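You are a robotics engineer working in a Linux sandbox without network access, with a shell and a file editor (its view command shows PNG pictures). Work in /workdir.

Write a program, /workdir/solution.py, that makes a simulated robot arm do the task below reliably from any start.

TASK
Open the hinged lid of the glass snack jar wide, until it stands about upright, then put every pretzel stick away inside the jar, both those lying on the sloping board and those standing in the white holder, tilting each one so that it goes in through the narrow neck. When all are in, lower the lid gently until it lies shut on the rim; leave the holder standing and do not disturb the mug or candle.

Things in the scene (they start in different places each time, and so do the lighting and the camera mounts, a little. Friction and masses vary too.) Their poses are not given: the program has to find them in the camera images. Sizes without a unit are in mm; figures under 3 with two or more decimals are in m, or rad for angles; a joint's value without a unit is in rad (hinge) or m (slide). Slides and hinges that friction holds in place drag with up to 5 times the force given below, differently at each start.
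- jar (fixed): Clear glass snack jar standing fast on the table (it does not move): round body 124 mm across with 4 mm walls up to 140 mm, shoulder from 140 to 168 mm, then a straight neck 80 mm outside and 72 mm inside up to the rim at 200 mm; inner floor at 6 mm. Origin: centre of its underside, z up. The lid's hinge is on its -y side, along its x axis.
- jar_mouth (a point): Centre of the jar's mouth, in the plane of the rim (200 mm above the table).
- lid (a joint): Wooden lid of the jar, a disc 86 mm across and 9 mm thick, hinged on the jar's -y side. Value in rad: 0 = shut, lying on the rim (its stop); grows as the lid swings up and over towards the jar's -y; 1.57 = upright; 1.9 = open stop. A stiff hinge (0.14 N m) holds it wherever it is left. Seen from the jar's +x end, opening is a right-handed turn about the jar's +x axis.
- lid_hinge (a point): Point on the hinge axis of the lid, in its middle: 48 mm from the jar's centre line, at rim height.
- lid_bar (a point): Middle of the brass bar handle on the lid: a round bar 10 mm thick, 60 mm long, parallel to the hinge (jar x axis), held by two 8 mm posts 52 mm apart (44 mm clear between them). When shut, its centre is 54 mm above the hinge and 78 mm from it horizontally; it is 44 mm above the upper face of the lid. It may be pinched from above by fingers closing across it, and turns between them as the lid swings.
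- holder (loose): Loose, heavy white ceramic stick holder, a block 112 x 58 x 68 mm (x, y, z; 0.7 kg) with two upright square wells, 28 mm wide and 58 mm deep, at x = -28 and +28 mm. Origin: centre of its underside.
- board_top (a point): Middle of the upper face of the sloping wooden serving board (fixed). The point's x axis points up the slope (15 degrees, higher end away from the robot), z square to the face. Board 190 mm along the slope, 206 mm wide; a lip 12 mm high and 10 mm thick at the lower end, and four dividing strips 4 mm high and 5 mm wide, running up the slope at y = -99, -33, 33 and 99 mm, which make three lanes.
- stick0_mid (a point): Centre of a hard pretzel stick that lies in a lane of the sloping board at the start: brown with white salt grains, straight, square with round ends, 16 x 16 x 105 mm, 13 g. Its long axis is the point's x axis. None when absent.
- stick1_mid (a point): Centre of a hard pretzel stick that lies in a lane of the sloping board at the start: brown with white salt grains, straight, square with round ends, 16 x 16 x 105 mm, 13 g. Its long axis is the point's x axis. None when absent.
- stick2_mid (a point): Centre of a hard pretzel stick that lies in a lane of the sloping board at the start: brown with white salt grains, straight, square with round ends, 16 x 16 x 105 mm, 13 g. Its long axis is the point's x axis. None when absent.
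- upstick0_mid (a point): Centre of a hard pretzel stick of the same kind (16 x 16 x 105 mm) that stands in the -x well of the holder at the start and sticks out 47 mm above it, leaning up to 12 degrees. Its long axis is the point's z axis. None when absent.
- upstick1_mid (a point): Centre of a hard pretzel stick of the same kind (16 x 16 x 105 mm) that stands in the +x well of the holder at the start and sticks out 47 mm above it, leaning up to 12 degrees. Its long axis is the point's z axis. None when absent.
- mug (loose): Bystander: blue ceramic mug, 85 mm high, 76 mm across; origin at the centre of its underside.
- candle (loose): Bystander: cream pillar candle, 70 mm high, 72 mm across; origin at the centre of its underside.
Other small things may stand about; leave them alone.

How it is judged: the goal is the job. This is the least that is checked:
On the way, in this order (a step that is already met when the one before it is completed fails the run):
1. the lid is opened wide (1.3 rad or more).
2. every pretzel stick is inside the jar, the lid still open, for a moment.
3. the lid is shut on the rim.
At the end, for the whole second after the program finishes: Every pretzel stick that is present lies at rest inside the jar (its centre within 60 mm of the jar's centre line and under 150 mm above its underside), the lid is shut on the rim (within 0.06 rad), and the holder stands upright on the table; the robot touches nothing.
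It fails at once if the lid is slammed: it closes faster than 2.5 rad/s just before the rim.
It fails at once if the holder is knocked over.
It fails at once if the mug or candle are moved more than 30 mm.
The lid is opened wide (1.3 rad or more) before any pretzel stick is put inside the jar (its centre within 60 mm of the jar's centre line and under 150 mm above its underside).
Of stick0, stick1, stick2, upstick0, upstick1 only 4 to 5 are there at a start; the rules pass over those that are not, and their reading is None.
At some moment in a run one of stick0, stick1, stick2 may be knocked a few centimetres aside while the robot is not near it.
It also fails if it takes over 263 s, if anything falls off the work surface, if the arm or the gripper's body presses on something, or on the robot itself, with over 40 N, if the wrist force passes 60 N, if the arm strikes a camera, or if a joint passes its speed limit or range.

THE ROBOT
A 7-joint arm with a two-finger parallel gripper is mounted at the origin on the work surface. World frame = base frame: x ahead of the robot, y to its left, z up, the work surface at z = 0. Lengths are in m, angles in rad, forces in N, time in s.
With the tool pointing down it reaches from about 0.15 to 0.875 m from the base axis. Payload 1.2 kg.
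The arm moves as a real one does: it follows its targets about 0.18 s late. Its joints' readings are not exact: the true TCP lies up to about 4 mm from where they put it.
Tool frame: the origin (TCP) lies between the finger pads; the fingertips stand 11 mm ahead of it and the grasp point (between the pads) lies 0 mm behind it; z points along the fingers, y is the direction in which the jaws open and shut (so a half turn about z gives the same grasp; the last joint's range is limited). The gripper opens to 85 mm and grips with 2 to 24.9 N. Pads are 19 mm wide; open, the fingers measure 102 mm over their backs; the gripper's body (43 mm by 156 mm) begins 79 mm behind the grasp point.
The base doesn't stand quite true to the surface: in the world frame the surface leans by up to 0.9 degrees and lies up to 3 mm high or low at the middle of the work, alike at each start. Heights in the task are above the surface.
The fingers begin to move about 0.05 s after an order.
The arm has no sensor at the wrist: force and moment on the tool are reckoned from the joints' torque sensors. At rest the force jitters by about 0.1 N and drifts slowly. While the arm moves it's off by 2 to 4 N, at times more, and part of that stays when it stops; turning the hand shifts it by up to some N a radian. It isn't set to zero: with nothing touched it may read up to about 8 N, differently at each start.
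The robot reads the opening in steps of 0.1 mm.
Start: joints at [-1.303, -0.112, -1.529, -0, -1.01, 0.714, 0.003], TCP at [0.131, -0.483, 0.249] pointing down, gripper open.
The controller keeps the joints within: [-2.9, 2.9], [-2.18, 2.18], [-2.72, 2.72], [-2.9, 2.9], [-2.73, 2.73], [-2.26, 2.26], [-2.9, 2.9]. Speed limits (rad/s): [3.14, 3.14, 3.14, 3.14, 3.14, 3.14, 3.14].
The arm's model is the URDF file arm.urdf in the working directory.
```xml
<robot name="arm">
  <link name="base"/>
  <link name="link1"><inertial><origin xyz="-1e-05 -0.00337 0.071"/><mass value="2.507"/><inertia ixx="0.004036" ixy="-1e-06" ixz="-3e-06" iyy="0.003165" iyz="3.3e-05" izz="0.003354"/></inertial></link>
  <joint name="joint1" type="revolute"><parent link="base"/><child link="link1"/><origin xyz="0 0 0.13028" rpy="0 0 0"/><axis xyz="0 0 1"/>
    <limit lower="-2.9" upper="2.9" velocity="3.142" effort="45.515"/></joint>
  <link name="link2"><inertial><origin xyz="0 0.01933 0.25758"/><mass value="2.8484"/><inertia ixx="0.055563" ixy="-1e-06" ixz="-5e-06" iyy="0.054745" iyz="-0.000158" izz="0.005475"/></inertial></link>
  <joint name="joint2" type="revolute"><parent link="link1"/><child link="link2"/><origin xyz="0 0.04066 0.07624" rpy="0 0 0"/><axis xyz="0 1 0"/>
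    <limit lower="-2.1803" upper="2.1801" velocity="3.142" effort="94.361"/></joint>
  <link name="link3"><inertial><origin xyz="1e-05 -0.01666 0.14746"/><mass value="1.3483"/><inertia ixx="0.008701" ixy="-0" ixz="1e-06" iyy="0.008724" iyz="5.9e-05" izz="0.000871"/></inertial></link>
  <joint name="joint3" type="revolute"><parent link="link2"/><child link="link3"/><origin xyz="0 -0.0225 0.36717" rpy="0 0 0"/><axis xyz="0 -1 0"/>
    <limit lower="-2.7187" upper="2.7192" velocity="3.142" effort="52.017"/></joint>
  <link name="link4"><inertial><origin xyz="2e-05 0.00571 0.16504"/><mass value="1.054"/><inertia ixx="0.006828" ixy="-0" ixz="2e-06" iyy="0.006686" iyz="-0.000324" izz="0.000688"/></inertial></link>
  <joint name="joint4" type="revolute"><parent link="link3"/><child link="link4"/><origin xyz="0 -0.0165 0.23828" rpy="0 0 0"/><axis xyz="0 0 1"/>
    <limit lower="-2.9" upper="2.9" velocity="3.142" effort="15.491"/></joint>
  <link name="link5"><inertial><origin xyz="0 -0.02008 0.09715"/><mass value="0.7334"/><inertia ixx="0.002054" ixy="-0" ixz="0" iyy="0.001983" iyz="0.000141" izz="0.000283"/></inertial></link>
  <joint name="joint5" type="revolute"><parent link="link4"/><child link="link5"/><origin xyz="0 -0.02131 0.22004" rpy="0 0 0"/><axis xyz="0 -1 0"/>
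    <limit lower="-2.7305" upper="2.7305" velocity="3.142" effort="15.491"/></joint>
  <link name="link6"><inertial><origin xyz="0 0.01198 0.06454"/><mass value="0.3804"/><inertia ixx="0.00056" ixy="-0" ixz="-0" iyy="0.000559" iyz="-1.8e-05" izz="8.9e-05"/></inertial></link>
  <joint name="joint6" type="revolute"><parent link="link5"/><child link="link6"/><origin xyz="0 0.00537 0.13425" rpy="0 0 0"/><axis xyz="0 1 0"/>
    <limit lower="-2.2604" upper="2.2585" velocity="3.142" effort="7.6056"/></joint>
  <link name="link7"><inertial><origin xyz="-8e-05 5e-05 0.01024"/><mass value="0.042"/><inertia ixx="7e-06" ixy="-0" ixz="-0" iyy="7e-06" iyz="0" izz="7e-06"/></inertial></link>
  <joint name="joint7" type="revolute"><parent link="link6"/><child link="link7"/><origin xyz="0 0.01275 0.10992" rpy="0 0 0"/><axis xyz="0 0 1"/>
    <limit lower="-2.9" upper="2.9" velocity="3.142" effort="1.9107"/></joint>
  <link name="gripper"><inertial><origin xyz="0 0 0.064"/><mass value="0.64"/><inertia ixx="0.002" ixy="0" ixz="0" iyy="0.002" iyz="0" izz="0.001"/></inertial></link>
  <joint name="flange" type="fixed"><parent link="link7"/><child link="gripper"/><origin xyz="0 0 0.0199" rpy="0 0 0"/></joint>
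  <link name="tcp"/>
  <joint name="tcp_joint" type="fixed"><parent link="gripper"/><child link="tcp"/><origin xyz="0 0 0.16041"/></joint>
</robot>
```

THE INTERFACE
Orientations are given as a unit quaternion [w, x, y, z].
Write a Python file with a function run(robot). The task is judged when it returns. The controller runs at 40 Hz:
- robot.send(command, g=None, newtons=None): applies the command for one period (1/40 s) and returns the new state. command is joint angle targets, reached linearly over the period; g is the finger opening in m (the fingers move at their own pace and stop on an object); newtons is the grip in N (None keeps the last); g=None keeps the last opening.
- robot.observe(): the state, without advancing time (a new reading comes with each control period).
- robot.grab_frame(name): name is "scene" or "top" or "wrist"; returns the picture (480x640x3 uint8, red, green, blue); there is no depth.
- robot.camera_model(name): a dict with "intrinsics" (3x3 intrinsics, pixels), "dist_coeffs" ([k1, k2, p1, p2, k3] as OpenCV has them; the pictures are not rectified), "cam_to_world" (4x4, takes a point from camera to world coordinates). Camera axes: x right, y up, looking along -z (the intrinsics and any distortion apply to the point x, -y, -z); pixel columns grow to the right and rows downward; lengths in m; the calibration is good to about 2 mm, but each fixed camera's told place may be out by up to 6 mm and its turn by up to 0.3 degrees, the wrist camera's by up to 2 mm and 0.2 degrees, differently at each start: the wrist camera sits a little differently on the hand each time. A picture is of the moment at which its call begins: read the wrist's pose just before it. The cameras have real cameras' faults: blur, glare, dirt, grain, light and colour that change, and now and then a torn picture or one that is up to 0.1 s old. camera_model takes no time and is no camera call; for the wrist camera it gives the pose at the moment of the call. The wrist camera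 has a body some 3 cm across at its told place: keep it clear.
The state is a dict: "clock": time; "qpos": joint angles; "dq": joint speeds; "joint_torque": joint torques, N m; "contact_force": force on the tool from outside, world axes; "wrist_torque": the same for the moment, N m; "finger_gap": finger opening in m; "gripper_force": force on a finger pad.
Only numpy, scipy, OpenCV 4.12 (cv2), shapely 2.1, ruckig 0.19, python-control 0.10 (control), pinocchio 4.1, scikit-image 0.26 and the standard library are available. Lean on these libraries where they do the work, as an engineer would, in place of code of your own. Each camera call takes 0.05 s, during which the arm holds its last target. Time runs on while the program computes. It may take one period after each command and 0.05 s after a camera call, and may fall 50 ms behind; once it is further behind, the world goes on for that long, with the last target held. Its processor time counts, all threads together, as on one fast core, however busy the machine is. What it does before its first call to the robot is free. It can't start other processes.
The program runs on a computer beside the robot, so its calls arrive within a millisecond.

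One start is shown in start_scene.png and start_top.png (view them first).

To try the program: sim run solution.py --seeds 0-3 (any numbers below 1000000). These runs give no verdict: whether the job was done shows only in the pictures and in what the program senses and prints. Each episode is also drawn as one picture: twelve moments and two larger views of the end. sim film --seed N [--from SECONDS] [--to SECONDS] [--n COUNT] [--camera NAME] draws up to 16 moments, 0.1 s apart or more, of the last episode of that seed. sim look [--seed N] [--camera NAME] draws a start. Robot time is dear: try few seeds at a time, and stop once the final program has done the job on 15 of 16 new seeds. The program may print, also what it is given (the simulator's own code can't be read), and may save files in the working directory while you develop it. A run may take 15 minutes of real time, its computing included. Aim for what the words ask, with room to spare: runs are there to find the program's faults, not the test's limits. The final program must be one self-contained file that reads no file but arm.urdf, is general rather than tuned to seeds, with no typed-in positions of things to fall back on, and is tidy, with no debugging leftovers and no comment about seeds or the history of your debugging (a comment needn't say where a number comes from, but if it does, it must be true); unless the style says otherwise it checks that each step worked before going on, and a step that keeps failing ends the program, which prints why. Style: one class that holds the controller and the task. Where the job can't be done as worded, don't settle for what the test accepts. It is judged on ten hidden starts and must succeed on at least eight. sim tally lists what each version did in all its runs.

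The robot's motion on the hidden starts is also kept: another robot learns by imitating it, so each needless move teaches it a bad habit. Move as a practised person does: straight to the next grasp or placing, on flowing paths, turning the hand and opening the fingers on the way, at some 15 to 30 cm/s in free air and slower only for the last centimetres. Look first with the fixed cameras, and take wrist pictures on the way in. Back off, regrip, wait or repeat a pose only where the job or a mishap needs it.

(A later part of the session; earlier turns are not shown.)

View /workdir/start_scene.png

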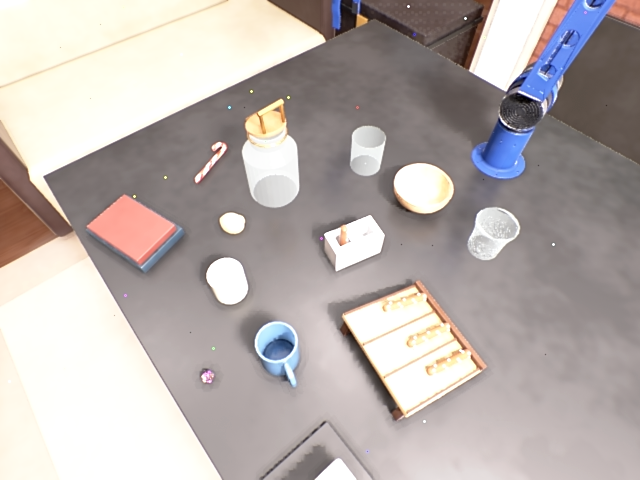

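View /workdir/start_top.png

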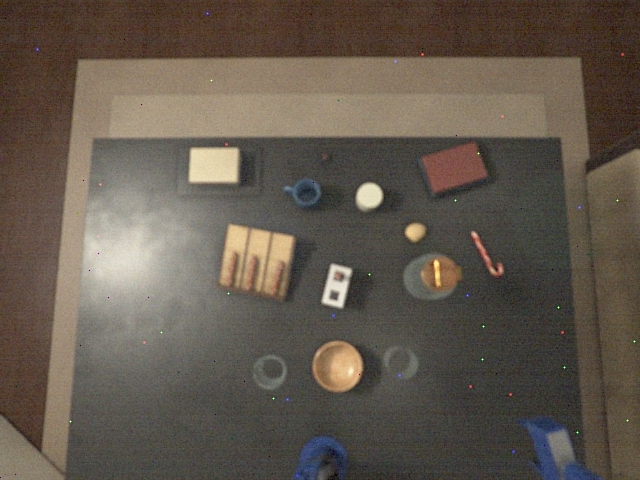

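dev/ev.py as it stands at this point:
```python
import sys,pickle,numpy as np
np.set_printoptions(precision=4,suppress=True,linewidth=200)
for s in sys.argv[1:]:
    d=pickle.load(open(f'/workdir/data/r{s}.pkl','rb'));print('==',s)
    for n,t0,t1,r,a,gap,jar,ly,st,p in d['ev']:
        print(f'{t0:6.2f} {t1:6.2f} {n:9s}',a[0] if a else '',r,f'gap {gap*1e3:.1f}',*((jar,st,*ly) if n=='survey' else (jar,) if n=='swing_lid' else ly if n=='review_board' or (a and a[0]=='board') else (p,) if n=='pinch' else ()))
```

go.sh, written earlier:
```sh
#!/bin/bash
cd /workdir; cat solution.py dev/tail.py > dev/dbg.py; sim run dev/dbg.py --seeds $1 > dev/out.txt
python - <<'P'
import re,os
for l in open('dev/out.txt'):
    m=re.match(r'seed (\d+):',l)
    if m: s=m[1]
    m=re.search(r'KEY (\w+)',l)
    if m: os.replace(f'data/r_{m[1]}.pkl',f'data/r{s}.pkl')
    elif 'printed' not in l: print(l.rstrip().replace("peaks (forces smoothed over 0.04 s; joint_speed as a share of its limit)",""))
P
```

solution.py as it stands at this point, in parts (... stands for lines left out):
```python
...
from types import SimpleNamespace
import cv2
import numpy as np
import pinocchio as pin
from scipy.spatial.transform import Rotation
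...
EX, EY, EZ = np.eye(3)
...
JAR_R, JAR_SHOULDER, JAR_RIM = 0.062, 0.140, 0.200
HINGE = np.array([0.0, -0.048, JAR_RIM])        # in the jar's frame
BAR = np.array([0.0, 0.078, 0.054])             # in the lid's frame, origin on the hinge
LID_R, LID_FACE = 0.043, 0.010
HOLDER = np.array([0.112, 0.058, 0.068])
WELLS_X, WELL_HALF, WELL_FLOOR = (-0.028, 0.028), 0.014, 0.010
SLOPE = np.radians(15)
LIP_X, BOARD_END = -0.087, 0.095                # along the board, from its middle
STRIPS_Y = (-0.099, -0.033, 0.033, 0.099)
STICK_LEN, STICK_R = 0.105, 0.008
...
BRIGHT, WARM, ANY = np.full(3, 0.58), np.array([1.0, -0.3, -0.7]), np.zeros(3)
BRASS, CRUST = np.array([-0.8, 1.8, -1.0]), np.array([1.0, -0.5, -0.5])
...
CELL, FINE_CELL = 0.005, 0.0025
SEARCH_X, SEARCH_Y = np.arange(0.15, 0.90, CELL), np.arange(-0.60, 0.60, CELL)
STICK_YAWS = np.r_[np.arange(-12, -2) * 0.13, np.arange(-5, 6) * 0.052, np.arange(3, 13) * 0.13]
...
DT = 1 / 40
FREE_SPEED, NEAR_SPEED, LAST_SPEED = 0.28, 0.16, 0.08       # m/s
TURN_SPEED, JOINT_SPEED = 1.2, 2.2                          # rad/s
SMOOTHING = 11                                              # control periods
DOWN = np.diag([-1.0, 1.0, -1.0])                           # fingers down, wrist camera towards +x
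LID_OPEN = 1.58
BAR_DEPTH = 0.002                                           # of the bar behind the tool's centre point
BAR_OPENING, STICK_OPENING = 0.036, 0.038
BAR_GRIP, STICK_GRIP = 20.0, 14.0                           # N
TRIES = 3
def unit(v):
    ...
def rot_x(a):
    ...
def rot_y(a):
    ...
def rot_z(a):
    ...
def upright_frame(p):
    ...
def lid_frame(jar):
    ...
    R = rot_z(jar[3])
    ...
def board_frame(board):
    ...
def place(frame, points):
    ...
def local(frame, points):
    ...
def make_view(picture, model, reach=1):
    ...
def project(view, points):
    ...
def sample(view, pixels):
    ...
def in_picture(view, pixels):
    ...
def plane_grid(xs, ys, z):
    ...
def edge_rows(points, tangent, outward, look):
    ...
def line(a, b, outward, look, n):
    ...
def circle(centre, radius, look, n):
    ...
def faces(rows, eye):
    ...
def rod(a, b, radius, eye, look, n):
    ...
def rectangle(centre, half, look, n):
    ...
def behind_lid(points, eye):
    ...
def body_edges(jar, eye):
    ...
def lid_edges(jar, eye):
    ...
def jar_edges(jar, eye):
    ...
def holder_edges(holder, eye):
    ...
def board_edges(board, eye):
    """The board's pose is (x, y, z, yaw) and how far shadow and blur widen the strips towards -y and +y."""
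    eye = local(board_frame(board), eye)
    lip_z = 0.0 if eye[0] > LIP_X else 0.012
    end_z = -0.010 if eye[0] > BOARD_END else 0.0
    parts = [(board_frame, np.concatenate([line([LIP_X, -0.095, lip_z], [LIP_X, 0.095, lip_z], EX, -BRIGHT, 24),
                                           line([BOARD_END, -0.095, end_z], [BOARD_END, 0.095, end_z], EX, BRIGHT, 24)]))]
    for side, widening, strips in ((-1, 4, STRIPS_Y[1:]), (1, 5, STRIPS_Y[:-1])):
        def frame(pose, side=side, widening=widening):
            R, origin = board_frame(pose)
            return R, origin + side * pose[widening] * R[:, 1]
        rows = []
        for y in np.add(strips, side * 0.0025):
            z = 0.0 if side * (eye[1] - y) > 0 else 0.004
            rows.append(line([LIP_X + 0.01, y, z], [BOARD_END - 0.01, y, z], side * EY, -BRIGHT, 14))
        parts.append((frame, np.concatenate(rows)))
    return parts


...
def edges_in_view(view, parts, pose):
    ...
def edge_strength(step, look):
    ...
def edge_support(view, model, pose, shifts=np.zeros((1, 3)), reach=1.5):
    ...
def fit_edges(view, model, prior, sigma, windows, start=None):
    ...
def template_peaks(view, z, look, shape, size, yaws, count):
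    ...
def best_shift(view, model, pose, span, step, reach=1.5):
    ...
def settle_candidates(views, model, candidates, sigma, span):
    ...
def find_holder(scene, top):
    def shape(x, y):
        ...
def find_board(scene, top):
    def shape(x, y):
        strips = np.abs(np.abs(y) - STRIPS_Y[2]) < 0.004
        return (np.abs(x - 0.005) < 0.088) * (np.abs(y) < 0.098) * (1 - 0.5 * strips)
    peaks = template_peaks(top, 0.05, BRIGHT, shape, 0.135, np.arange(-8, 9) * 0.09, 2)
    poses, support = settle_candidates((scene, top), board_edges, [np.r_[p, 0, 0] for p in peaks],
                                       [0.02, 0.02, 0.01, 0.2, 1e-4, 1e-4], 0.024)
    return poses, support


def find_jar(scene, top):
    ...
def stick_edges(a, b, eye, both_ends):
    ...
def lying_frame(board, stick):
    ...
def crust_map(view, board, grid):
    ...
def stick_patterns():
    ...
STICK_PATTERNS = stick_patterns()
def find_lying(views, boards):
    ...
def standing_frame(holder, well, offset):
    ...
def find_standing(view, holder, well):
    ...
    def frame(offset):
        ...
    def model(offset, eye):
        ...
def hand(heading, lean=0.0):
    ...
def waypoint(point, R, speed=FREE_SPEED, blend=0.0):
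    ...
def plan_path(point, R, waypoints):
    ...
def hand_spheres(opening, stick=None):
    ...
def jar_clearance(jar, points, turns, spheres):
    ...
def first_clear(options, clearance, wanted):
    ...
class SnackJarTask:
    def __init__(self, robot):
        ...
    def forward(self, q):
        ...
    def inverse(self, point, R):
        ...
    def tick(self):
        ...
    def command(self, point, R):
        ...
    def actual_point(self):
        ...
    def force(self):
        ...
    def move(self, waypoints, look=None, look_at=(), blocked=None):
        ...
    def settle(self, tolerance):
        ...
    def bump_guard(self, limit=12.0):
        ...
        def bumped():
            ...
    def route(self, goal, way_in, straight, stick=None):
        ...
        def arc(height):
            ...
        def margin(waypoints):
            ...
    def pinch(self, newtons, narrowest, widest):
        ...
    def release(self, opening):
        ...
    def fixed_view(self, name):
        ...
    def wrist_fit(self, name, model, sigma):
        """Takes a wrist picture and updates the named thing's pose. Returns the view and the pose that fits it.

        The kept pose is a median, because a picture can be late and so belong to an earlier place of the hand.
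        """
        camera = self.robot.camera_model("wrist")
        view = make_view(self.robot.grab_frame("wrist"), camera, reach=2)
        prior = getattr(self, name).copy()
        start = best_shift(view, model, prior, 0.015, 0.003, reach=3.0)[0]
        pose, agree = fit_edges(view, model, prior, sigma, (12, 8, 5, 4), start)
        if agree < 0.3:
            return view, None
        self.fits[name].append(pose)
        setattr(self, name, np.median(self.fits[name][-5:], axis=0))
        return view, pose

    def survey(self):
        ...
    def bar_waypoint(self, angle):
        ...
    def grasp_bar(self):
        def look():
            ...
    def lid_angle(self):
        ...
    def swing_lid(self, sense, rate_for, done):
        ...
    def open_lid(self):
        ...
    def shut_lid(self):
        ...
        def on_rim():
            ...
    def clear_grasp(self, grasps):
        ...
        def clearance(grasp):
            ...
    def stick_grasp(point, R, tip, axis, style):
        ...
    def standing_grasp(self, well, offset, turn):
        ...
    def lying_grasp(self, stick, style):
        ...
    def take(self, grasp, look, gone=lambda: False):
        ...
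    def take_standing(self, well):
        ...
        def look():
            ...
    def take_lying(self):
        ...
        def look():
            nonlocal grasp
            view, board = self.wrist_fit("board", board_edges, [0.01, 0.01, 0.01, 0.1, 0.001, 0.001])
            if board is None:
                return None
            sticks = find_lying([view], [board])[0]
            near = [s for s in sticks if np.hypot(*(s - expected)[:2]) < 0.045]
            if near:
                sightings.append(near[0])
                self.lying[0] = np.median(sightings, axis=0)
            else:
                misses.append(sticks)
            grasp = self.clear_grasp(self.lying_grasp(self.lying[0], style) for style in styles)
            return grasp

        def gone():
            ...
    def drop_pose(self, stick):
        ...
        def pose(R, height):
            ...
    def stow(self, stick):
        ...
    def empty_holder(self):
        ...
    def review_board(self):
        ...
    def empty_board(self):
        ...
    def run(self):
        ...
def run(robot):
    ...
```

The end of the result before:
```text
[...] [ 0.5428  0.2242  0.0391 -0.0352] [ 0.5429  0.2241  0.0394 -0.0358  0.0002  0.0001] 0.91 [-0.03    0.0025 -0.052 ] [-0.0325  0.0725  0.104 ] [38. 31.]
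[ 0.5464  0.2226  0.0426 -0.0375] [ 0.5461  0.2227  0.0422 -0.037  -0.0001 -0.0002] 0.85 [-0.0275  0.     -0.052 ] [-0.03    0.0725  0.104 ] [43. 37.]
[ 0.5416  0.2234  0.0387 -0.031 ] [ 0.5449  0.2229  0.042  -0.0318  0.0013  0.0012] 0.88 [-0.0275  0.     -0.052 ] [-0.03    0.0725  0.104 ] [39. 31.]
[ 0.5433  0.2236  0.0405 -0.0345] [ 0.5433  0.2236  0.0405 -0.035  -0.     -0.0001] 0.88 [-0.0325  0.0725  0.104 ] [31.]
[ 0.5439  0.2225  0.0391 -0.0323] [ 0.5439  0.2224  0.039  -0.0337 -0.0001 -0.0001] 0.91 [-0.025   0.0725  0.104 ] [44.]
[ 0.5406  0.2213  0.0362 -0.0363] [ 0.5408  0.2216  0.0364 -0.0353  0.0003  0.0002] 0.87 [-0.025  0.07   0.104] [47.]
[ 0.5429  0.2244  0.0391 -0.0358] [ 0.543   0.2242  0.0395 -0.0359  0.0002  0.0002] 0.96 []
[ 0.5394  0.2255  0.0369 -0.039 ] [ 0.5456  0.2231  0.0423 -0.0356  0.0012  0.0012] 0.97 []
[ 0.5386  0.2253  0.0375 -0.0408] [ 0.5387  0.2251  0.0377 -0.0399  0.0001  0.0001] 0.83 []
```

```bash
cd /workdir; python - <<'E'
s=open('solution.py').read()
def sub(a,b):
    global s
    assert a in s,a
    s=s.replace(a,b)
sub("widen the strips towards -y and +y.","widen the strips on each side.")
sub("for side, widening, strips in ((-1, 4, STRIPS_Y[1:]), (1, 5, STRIPS_Y[:-1])):","for side, strips in ((-1, STRIPS_Y[1:]), (1, STRIPS_Y[:-1])):")
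sub("side=side, widening=widening","side=side");sub("pose[widening]","pose[4]")
sub("np.r_[p, 0, 0] for","np.r_[p, 0] for");sub("0.2, 1e-4, 1e-4]","0.2, 1e-4]");sub("0.1, 0.001, 0.001]","0.1, 0.001]")
sub("self.fits[name][-5:]","self.fits[name][-7:]")
open('solution.py','w').write(s)
E
cd dev; time ./go.sh 2-7; python ev.py 2 3 4 5 6 7 | grep -v "wrist_fit holder" | cut -c1-190
```

```text
seed 2: ran (43.47 s, 0.74 s of it while the program computed)
  : {'wrist_N': 21.51, 'joint_speed': 0.39}
    Done: 5 sticks are in the jar and the lid is shut.
seed 3: ran (39.87 s, 0.74 s of it while the program computed)
  : {'wrist_N': 18.73, 'joint_speed': 0.42}
    Done: 4 sticks are in the jar and the lid is shut.
seed 4: ran (37.21 s, 0.53 s of it while the program computed)
  : {'wrist_N': 16.18, 'joint_speed': 0.37}
    Done: 4 sticks are in the jar and the lid is shut.
seed 5: ran (41.01 s, 0.71 s of it while the program computed)
  : {'wrist_N': 15.55, 'joint_speed': 0.44}
    Done: 4 sticks are in the jar and the lid is shut.
seed 6: ran (43.18 s, 0.36 s of it while the program computed)
  : {'wrist_N': 21.78, 'joint_speed': 0.39}
    Done: 5 sticks are in the jar and the lid is shut.
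seed 7: ran (45.29 s, 0.59 s of it while the program computed)
  : {'wrist_N': 15.37, 'joint_speed': 0.43}
    Done: 5 sticks are in the jar and the lid is shut.
seed 2 drawn, picture: /workdir/pics/film_24_2.png
seed 3 drawn, picture: /workdir/pics/film_24_3.png
seed 4 drawn, picture: /workdir/pics/film_24_4.png
seed 5 drawn, picture: /workdir/pics/film_24_5.png
seed 6 drawn, picture: /workdir/pics/film_24_6.png
seed 7 drawn, picture: /workdir/pics/film_24_7.png
6 run
== 2
  0.00   0.00 survey     None gap 84.6 [ 0.5003 -0.0461 -0.0006 -0.3936  0.1483] [0, 1] [-0.0325  0.07    0.052 ] [-0.0325  0.     -0.052 ] [-0.03  -0.06  -0.052]
  3.17   3.17 wrist_fit jar [ 0.501  -0.0471  0.0012 -0.3438  0.1324] gap 36.0
  3.38   3.38 wrist_fit jar [ 0.5021 -0.0454  0.0006 -0.3092  0.1487] gap 36.0
  3.58   3.58 wrist_fit jar [ 0.5021 -0.0456 -0.0008 -0.3156  0.1868] gap 36.0
  4.10   4.50 pinch      True gap 9.5 [ 0.5086 -0.0255  0.2636]
  4.50   6.40 swing_lid  True gap 30.0 [ 0.5021 -0.0456  0.0006 -0.3156  1.5584]
  0.00   6.40 open_lid   None gap 30.0
  8.60   8.95 pinch      True gap 16.0 [ 0.5136 -0.2605  0.0971]
  8.95  12.20 stow       True gap 30.1
 15.05  15.40 pinch      True gap 15.9 [ 0.5618 -0.2843  0.0972]
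 15.40  18.77 stow       True gap 33.0
 18.77  18.77 review_board  None gap 33.0 [-0.03  -0.06  -0.052] [-0.03   0.    -0.052] [-0.03   0.07   0.104]
 20.26  20.26 wrist_fit board [ 0.5471  0.2225  0.0432 -0.0352  0.0006] gap 38.0 [-0.03  -0.06  -0.052] [-0.03   0.    -0.052] [-0.03   0.07   0.104]
 20.48  20.48 wrist_fit board [ 0.5464  0.2227  0.0428 -0.0329  0.0015] gap 38.0 [-0.0325 -0.0575 -0.052 ] [-0.03   0.    -0.052] [-0.03   0.07   0.104]
 20.68  20.68 wrist_fit board [ 0.5462  0.2227  0.0426 -0.0342  0.0014] gap 38.0 [-0.0325 -0.0575 -0.052 ] [-0.03   0.    -0.052] [-0.03   0.07   0.104]
 21.28  21.63 pinch      True gap 15.8 [0.5272 0.1648 0.0589]
 21.63  24.28 stow       True gap 32.9
 24.28  24.28 review_board  None gap 32.9 [-0.0275 -0.0025 -0.052 ] [-0.025   0.0675  0.052 ]
 25.96  25.96 wrist_fit board [ 0.5473  0.2223  0.0432 -0.0373  0.0009] gap 38.0 [-0.0275 -0.0025 -0.052 ] [-0.025   0.0675  0.052 ]
 26.16  26.16 wrist_fit board [ 0.5462  0.2225  0.0422 -0.0338  0.0016] gap 38.0 [-0.03    0.0025 -0.052 ] [-0.025   0.0675  0.052 ]
 26.36  26.36 wrist_fit board [ 0.5457  0.2227  0.0422 -0.0316  0.0014] gap 38.0 [-0.0287  0.0013 -0.052 ] [-0.025   0.0675  0.052 ]
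 26.98  27.33 pinch      True gap 15.6 [0.5338 0.222  0.0601]
 27.33  30.03 stow       True gap 32.9
 30.03  30.03 review_board  None gap 32.9 [-0.0225  0.07    0.052 ]
 31.93  31.93 wrist_fit board [ 0.5443  0.2221  0.0389 -0.0342 -0.0001] gap 38.0 [-0.0225  0.07    0.052 ]
 32.16  32.16 wrist_fit board [ 0.5499  0.2216  0.0385 -0.034   0.0012] gap 38.0 [-0.0275  0.0725  0.104 ]
 32.36  32.36 wrist_fit board [ 0.5419  0.2216  0.0374 -0.0353  0.0005] gap 38.0 [-0.0312  0.0713  0.104 ]
 32.96  33.33 pinch      True gap 15.6 [0.5361 0.2948 0.0595]
 33.33  36.26 stow       True gap 32.9
 36.26  36.26 review_board  None gap 32.9
 37.74  37.74 wrist_fit jar [ 0.4983 -0.0441 -0.0006 -0.2881  1.6157] gap 36.0
 37.94  37.94 wrist_fit jar [ 0.5015 -0.0442 -0.0051 -0.3148  1.6059] gap 36.0
 38.12  38.12 wrist_fit jar [ 0.5014 -0.0442 -0.0038 -0.319   1.6178] gap 36.0
 38.67  39.04 pinch      True gap 9.5 [ 0.4696 -0.1426  0.2747]
 39.04  41.24 swing_lid  True gap 30.0 [ 0.5015 -0.0448 -0.0007 -0.3152 -0.0107]
 36.26  41.97 shut_lid   None gap 36.0
== 3
  0.00   0.00 survey     None gap 84.6 [ 0.4853 -0.2896 -0.      0.0821  0.2836] [0, 1] [ 0.005  0.07  -0.052] [ 0.015  -0.0675  0.104 ]
  2.31   2.31 wrist_fit jar [ 0.4888 -0.2788  0.0028  0.0782  0.3104] gap 36.0
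  2.51   2.51 wrist_fit jar [ 0.488  -0.281   0.0017  0.0903  0.3282] gap 36.0
  2.68   2.68 wrist_fit jar [ 0.4872 -0.2811 -0.0015  0.0671  0.3388] gap 36.0
  3.23   3.58 pinch      True gap 9.5 [ 0.4873 -0.2725  0.2759]
  3.58   5.28 swing_lid  True gap 30.0 [ 0.488  -0.281   0.0017  0.0782  1.5508]
  0.00   5.28 open_lid   None gap 30.0
  8.23   8.58 pinch      True gap 15.9 [ 0.4615 -0.0395  0.0967]
  8.58  11.06 stow       True gap 33.0
 13.63  13.98 pinch      True gap 16.0 [ 0.5144 -0.0584  0.0967]
 13.98  16.46 stow       True gap 33.1
 16.46  16.46 review_board  None gap 33.1 [ 0.0175 -0.0675  0.052 ] [ 0.01    0.0675 -0.104 ]
 18.63  18.63 wrist_fit board [ 0.5043  0.2126  0.0441 -0.0353  0.0015] gap 38.0 [ 0.0175 -0.0675  0.052 ] [ 0.01    0.0675 -0.104 ]
 18.83  18.83 wrist_fit board [ 0.5045  0.2126  0.0439 -0.0341  0.0016] gap 38.0 [ 0.0175 -0.0675  0.052 ] [ 0.01    0.0675 -0.104 ]
 19.61  19.61 wrist_fit board [ 0.5056  0.2128  0.0443 -0.036   0.0018] gap 38.0 [-0.0325 -0.0625  0.104 ] [-0.03   0.075 -0.104]
 19.83  19.83 wrist_fit board [ 0.5055  0.2128  0.0445 -0.0348  0.0018] gap 38.0 [-0.035  -0.0625  0.104 ] [-0.03   0.075 -0.104]
 20.03  20.03 wrist_fit board [ 0.5051  0.2127  0.0443 -0.0346  0.0017] gap 38.0 [-0.035  -0.0625  0.104 ] [-0.03   0.075 -0.104]
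 20.63  20.98 pinch      True gap 15.6 [0.4832 0.153  0.0597]
 20.98  24.21 stow       True gap 32.8
 24.21  24.21 review_board  None gap 32.8 [-0.02    0.0675 -0.104 ]
 26.88  26.88 wrist_fit board [ 0.5029  0.2128  0.0394 -0.0331  0.0001] gap 38.0 [-0.02    0.0675 -0.104 ]
 27.11  27.11 wrist_fit board [ 0.5029  0.2127  0.0405 -0.0346  0.0013] gap 38.0 [-0.0275  0.0725 -0.052 ]
 27.31  27.31 wrist_fit board [ 0.5014  0.2124  0.0389 -0.0358  0.0009] gap 38.0 [-0.0275  0.0725 -0.052 ]
 27.91  28.26 pinch      True gap 15.5 [0.4945 0.2846 0.0613]
 28.26  31.93 stow       True gap 32.8
 31.93  31.93 review_board  None gap 32.8
 34.01  34.01 wrist_fit jar [ 0.4865 -0.2806  0.0031  0.0602  1.6099] gap 36.0
 34.21  34.21 wrist_fit jar [ 0.4865 -0.2802 -0.001   0.0676  1.6066] gap 36.0
 34.41  34.41 wrist_fit jar [ 0.4866 -0.2805  0.0004  0.0704  1.6116] gap 36.0
 34.93  35.33 pinch      True gap 9.5 [ 0.494  -0.3829  0.2766]
 35.33  37.58 swing_lid  True gap 30.0 [ 0.4869 -0.2806  0.001   0.069   0.0173]
 31.93  38.28 shut_lid   None gap 36.0
== 4
  0.00   0.00 survey     None gap 84.6 [ 0.5667 -0.0431 -0.0009 -0.3156  0.1479] [0] [-0.03   0.075  0.052] [-0.025  -0.0025  0.    ] [-0.0275 -0.0625  0.    ]
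  3.13   3.13 wrist_fit jar [ 0.5712 -0.0375  0.0026 -0.3285  0.0578] gap 36.0
  3.33   3.33 wrist_fit jar [ 0.5719 -0.0368 -0.0004 -0.3309  0.1345] gap 36.0
  3.51   3.51 wrist_fit jar [ 0.5718 -0.037  -0.0032 -0.3205  0.1632] gap 36.0
  4.06   4.46 pinch      True gap 9.5 [ 0.5789 -0.0161  0.2616]
  4.46   6.26 swing_lid  True gap 30.0 [ 0.5718 -0.037  -0.0004 -0.3285  1.5615]
  0.00   6.26 open_lid   None gap 30.0
  8.46   8.81 pinch      True gap 15.9 [ 0.515  -0.2757  0.0986]
  8.81  12.21 stow       True gap 33.0
 12.21  12.21 review_board  None gap 33.0 [-0.0225 -0.0675  0.052 ] [-0.025 -0.005  0.052] [-0.025  0.075  0.052]
 13.72  13.72 wrist_fit board [ 0.5402  0.2427  0.0435 -0.0338  0.0007] gap 38.0 [-0.0225 -0.0675  0.052 ] [-0.025 -0.005  0.052] [-0.025  0.075  0.052]
 13.92  13.92 wrist_fit board [ 0.539   0.2432  0.0415 -0.032   0.0018] gap 38.0 [-0.0325 -0.06    0.    ] [-0.025 -0.005  0.052] [-0.025  0.075  0.052]
 14.14  14.14 wrist_fit board [ 0.5395  0.2432  0.0418 -0.0307  0.0016] gap 38.0 [-0.0312 -0.06    0.    ] [-0.025 -0.005  0.052] [-0.025  0.075  0.052]
 14.74  15.09 pinch      True gap 15.8 [0.5227 0.1837 0.0586]
 15.09  17.74 stow       True gap 32.9
 17.74  17.74 review_board  None gap 32.9 [-0.0225 -0.0025  0.    ] [-0.025  0.075  0.052]
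 19.51  19.51 wrist_fit board [ 0.5398  0.2429  0.042  -0.0345  0.0004] gap 38.0 [-0.0225 -0.0025  0.    ] [-0.025  0.075  0.052]
 19.73  19.73 wrist_fit board [ 0.5384  0.2434  0.0402 -0.0322  0.0015] gap 38.0 [-0.03   0.     0.052] [-0.025  0.075  0.052]
 19.93  19.93 wrist_fit board [ 0.5376  0.2434  0.0395 -0.0316  0.0014] gap 38.0 [-0.03   0.     0.052] [-0.025  0.075  0.052]
 20.53  20.91 pinch      True gap 15.8 [0.5244 0.2448 0.0584]
 20.91  23.63 stow       True gap 32.9
 23.63  23.63 review_board  None gap 32.9 [-0.0225  0.075   0.104 ]
 25.61  25.61 wrist_fit board [ 0.5371  0.2434  0.0374 -0.0276  0.0004] gap 38.0 [-0.0225  0.075   0.104 ]
 25.83  25.83 wrist_fit board [ 0.5347  0.2425  0.0355 -0.0328  0.0007] gap 38.0 [-0.0275  0.08    0.104 ]
 26.03  26.03 wrist_fit board [ 0.538   0.2429  0.0376 -0.0293  0.0008] gap 38.0 [-0.0263  0.08    0.104 ]
 26.63  26.98 pinch      True gap 15.9 [0.5281 0.3257 0.0568]
 26.98  29.98 stow       True gap 33.0
 29.98  29.98 review_board  None gap 33.0
 31.41  31.41 wrist_fit jar [ 0.5709 -0.0368 -0.001  -0.3088  1.6281] gap 36.0
 31.61  31.61 wrist_fit jar [ 0.5712 -0.0352 -0.0062 -0.331   1.6377] gap 36.0
 31.81  31.81 wrist_fit jar [ 0.5708 -0.0348 -0.0061 -0.3116  1.625 ] gap 36.0
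 32.33  32.71 pinch      True gap 9.5 [ 0.5381 -0.1351  0.2727]
 32.71  35.01 swing_lid  True gap 30.0 [ 0.5712 -0.0368 -0.0021 -0.3245 -0.0136]
 29.98  35.71 shut_lid   None gap 36.0
== 5
  0.00   0.00 survey     None gap 84.6 [ 0.4811 -0.296  -0.0007 -0.1714  0.1658] [0] [-0.035  0.005  0.   ] [-0.0325 -0.0575  0.052 ] [-0.0325  0.0725 -0.052 ]
  2.35   2.35 wrist_fit jar [ 0.4846 -0.2835  0.0043 -0.14    0.1849] gap 36.0
  2.55   2.55 wrist_fit jar [ 0.4858 -0.2827 -0.0034 -0.1101  0.1406] gap 36.0
  2.73   2.73 wrist_fit jar [ 0.4849 -0.284  -0.0029 -0.0821  0.2147] gap 36.0
  3.27   3.62 pinch      True gap 9.8 [ 0.487  -0.2648  0.2625]
  3.62   5.42 swing_lid  True gap 30.2 [ 0.4849 -0.2835 -0.0029 -0.1101  1.5634]
  0.00   5.42 open_lid   None gap 30.2
  8.47   8.82 pinch      True gap 16.0 [ 0.5363 -0.0164  0.096 ]
  8.82  11.38 stow       True gap 30.1
 11.38  11.38 review_board  None gap 30.1 [-0.03   -0.0575  0.052 ] [-0.03   0.005  0.052] [-0.0275  0.0725 -0.052 ]
 13.70  13.70 wrist_fit board [ 0.5774  0.2277  0.0425 -0.0345  0.0003] gap 38.0 [-0.03   -0.0575  0.052 ] [-0.03   0.005  0.052] [-0.0275  0.0725 -0.052 ]
 13.93  13.93 wrist_fit board [ 0.5764  0.228   0.0416 -0.0317  0.0015] gap 38.0 [-0.03  -0.055  0.052] [-0.03   0.005  0.052] [-0.0275  0.0725 -0.052 ]
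 14.12  14.12 wrist_fit board [ 0.5772  0.2282  0.042  -0.0314  0.0013] gap 38.0 [-0.03   -0.0563  0.052 ] [-0.03   0.005  0.052] [-0.0275  0.0725 -0.052 ]
 14.72  15.07 pinch      True gap 15.8 [0.5605 0.1721 0.0587]
 15.07  18.40 stow       True gap 33.0
 18.40  18.40 review_board  None gap 33.0 [-0.0325  0.005   0.    ] [-0.0275  0.0725 -0.052 ]
 20.95  20.95 wrist_fit board [ 0.5762  0.2283  0.0404 -0.0337  0.0004] gap 38.0 [-0.0325  0.005   0.    ] [-0.0275  0.0725 -0.052 ]
 21.15  21.15 wrist_fit board [ 0.5762  0.2282  0.0406 -0.0339  0.0013] gap 38.0 [-0.03   0.005  0.   ] [-0.0275  0.0725 -0.052 ]
 21.38  21.38 wrist_fit board [ 0.5764  0.2283  0.0409 -0.0321  0.001 ] gap 38.0 [-0.03   0.005  0.   ] [-0.0275  0.0725 -0.052 ]
 21.98  22.32 pinch      True gap 15.8 [0.5617 0.2337 0.058 ]
 22.32  25.85 stow       True gap 33.0
 25.85  25.85 review_board  None gap 33.0 [-0.0275  0.0725 -0.052 ]
 28.62  28.62 wrist_fit board [ 0.5767  0.2292  0.0406 -0.0303  0.0013] gap 38.0 [-0.0275  0.0725 -0.052 ]
 28.85  28.85 wrist_fit board [ 0.5737  0.2279  0.0374 -0.0348  0.0007] gap 38.0 [-0.0275  0.0725 -0.052 ]
 29.05  29.05 wrist_fit board [ 0.5728  0.2279  0.037  -0.0341  0.0006] gap 38.0 [-0.0275  0.0737 -0.052 ]
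 29.65  30.00 pinch      True gap 15.9 [0.5662 0.3025 0.058 ]
 30.00  33.77 stow       True gap 33.0
 33.77  33.77 review_board  None gap 33.0
 35.04  35.04 wrist_fit jar [ 0.4796 -0.2912 -0.0018 -0.1278  1.4945] gap 36.0
 35.27  35.27 wrist_fit jar [ 0.4864 -0.2848 -0.0011 -0.1804  1.5702] gap 36.0
 35.44  35.44 wrist_fit jar [ 0.4844 -0.2821 -0.0047 -0.167   1.605 ] gap 36.0
 35.99  36.37 pinch      True gap 9.6 [ 0.4712 -0.3843  0.2741]
 36.37  38.64 swing_lid  True gap 30.0 [ 0.4847 -0.2837 -0.0023 -0.1339 -0.0126]
 33.77  39.34 shut_lid   None gap 36.0
== 6
  0.00   0.00 survey     None gap 84.6 [ 0.5334 -0.0473  0.0001 -0.0993  0.3206] [0, 1] [-0.03    0.0675 -0.104 ] [-0.03   0.005  0.052] [-0.0325 -0.07    0.052 ]
  2.96   2.96 wrist_fit jar [ 0.5301 -0.045   0.0069 -0.0826  0.2536] gap 36.0
  3.16   3.16 wrist_fit jar [ 0.531  -0.0437  0.0043 -0.0396  0.3028] gap 36.0
  3.33   3.33 wrist_fit jar [ 0.5304 -0.0442 -0.0005 -0.1272  0.3351] gap 36.0
  3.88   4.23 pinch      True gap 9.5 [ 0.5313 -0.0339  0.2771]
  4.23   5.96 swing_lid  True gap 30.0 [ 0.5304 -0.0442  0.0043 -0.0826  1.5689]
  0.00   5.96 open_lid   None gap 30.0
  8.18   8.53 pinch      True gap 15.9 [ 0.5495 -0.2721  0.098 ]
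  8.53  12.03 stow       True gap 33.0
 15.06  15.41 pinch      True gap 15.9 [ 0.6052 -0.2798  0.0991]
 15.41  18.78 stow       True gap 33.0
 18.78  18.78 review_board  None gap 33.0 [-0.03  -0.07   0.052] [-0.03    0.0075  0.052 ] [-0.0275  0.0675 -0.104 ]
 20.11  20.11 wrist_fit board [ 0.5107  0.1917  0.047  -0.2871  0.0005] gap 38.0 [-0.03  -0.07   0.052] [-0.03    0.0075  0.052 ] [-0.0275  0.0675 -0.104 ]
 20.33  20.33 wrist_fit board [ 0.5089  0.1927  0.045  -0.2862  0.0006] gap 38.0 [-0.03   -0.0675  0.052 ] [-0.03    0.0075  0.052 ] [-0.0275  0.0675 -0.104 ]
 20.53  20.53 wrist_fit board [ 0.5086  0.1926  0.0448 -0.287   0.0006] gap 38.0 [-0.03   -0.0675  0.052 ] [-0.03    0.0075  0.052 ] [-0.0275  0.0675 -0.104 ]
 21.13  21.48 pinch      True gap 15.6 [0.4758 0.1331 0.0617]
 21.48  24.11 stow       True gap 32.9
 24.11  24.11 review_board  None gap 32.9 [-0.03   0.005  0.052] [-0.03    0.0875  0.    ]
 25.71  25.71 wrist_fit board [ 0.5088  0.1929  0.0433 -0.2853  0.0003] gap 38.0 [-0.03   0.005  0.052] [-0.03    0.0875  0.    ]
 25.93  25.93 wrist_fit board [ 0.5096  0.1923  0.0449 -0.2872  0.0007] gap 38.0 [-0.02    0.0075  0.    ] [-0.03    0.0875  0.    ]
 26.13  26.13 wrist_fit board [ 0.5087  0.1924  0.0446 -0.2866  0.0008] gap 38.0 [-0.025   0.0075  0.026 ] [-0.03    0.0875  0.    ]
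 26.73  27.08 pinch      True gap 15.6 [0.499  0.2032 0.0623]
 27.08  29.73 stow       True gap 32.8
 29.73  29.73 review_board  None gap 32.8 [-0.03    0.0875  0.    ]
 31.58  31.58 wrist_fit board [ 0.509   0.1925  0.0425 -0.2913  0.0003] gap 38.0 [-0.03    0.0875  0.    ]
 31.81  31.81 wrist_fit board [ 0.505   0.1929  0.0392 -0.2858 -0.    ] gap 38.0 [-0.0175  0.0875 -0.052 ]
 32.01  32.01 wrist_fit board [ 0.5064  0.1928  0.0414 -0.293  -0.0003] gap 38.0 [-0.0213  0.0875 -0.052 ]
 32.61  32.96 pinch      True gap 15.6 [0.5236 0.2784 0.0614]
 32.96  35.81 stow       True gap 32.9
 35.81  35.81 review_board  None gap 32.9
 37.38  37.38 wrist_fit jar [ 0.5318 -0.0443  0.0068 -0.0995  1.5967] gap 36.0
 37.58  37.58 wrist_fit jar [ 0.5298 -0.0424 -0.0019 -0.0872  1.6618] gap 36.0
 37.78  37.78 wrist_fit jar [ 0.5298 -0.0425 -0.0009 -0.0742  1.6594] gap 36.0
 38.31  38.68 pinch      True gap 9.5 [ 0.5215 -0.1465  0.2772]
 38.68  40.98 swing_lid  True gap 30.0 [ 0.5303 -0.044   0.0019 -0.0849 -0.0071]
 35.81  41.68 shut_lid   None gap 36.0
== 7
  0.00   0.00 survey     None gap 84.6 [ 0.5003 -0.2741 -0.0003 -0.2042  0.3016] [0, 1] [-0.025   0.0725  0.052 ] [-0.02    0.0025 -0.052 ] [-0.0325 -0.0625 -0.104 ]
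  2.59   2.59 wrist_fit jar [ 0.5059 -0.2663  0.0009 -0.2069  0.2907] gap 36.0
  2.79   2.79 wrist_fit jar [ 0.508  -0.2654  0.0034 -0.1891  0.305 ] gap 36.0
  2.97   2.97 wrist_fit jar [ 0.5075 -0.2657 -0.0009 -0.2161  0.3264] gap 36.0
  3.52   3.89 pinch      True gap 9.5 [ 0.5096 -0.2557  0.2739]
  3.89   5.54 swing_lid  True gap 30.0 [ 0.5075 -0.2657  0.0009 -0.2069  1.5588]
  0.00   5.54 open_lid   None gap 30.0
  8.47   8.82 pinch      True gap 16.0 [ 0.5153 -0.0299  0.0969]
  8.82  11.24 stow       True gap 33.1
 13.67  14.02 pinch      True gap 16.0 [ 0.5679 -0.0118  0.0967]
 14.02  16.54 stow       True gap 33.1
 16.54  16.54 review_board  None gap 33.1 [-0.025 -0.065 -0.104] [-0.025   0.0025 -0.052 ] [-0.0225  0.0725  0.104 ]
 18.64  18.64 wrist_fit board [ 0.5328  0.2085  0.0436 -0.1394  0.0002] gap 38.0 [-0.025 -0.065 -0.104] [-0.025   0.0025 -0.052 ] [-0.0225  0.0725  0.104 ]
 18.87  18.87 wrist_fit board [ 0.5321  0.2088  0.0437 -0.1379  0.0013] gap 38.0 [-0.0275 -0.065  -0.104 ] [-0.025   0.0025 -0.052 ] [-0.0225  0.0725  0.104 ]
 19.07  19.07 wrist_fit board [ 0.5269  0.2101  0.0401 -0.1344  0.0004] gap 38.0 [-0.0275 -0.065  -0.104 ] [-0.025   0.0025 -0.052 ] [-0.0225  0.0725  0.104 ]
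 19.67  20.02 pinch      True gap 15.8 [0.5111 0.144  0.0586]
 20.02  23.17 stow       True gap 33.0
 23.17  23.17 review_board  None gap 33.0 [-0.025   0.0025 -0.052 ] [-0.0225  0.0725  0.104 ]
 25.57  25.57 wrist_fit board [ 0.533   0.2083  0.0431 -0.1408  0.0004] gap 38.0 [-0.025   0.0025 -0.052 ] [-0.0225  0.0725  0.104 ]
 25.77  25.77 wrist_fit board [ 0.5322  0.2088  0.0425 -0.1369  0.0013] gap 38.0 [-0.0275  0.0025 -0.052 ] [-0.0225  0.0725  0.104 ]
 25.99  25.99 wrist_fit board [ 0.531   0.2089  0.0419 -0.1365  0.0012] gap 38.0 [-0.0275  0.0025 -0.052 ] [-0.0225  0.0725  0.104 ]
 26.59  26.94 pinch      True gap 15.6 [0.52   0.2119 0.0602]
 26.94  30.32 stow       True gap 32.9
 30.32  30.32 review_board  None gap 32.9 [-0.0225  0.0725  0.104 ]
 32.97  32.97 wrist_fit board [ 0.5293  0.2086  0.0381 -0.1364 -0.0004] gap 38.0 [-0.0225  0.0725  0.104 ]
 33.17  33.17 wrist_fit board [ 0.5279  0.2084  0.0372 -0.1394  0.0005] gap 38.0 [-0.025  0.07   0.104]
 33.39  33.39 wrist_fit board [ 0.5275  0.2086  0.0376 -0.1375  0.0006] gap 38.0 [-0.0213  0.0713  0.078 ]
 33.99  34.34 pinch      True gap 15.8 [0.5319 0.2836 0.0588]
 34.34  37.97 stow       True gap 32.9
 37.97  37.97 review_board  None gap 32.9
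 39.57  39.57 wrist_fit jar [ 0.5088 -0.266   0.0023 -0.2158  1.5119] gap 36.0
 39.77  39.77 wrist_fit jar [ 0.5066 -0.2643 -0.0022 -0.2249  1.6362] gap 36.0
 39.97  39.97 wrist_fit jar [ 0.5067 -0.2643 -0.0013 -0.2155  1.6386] gap 36.0
 40.52  40.89 pinch      True gap 9.5 [ 0.4855 -0.3643  0.2767]
 40.89  43.07 swing_lid  True gap 30.0 [ 0.5071 -0.2655  0.     -0.2157  0.0132]
 37.97  43.79 shut_lid   None gap 36.0

real	3m16.520s
user	0m0.095s
sys	0m0.025s
```

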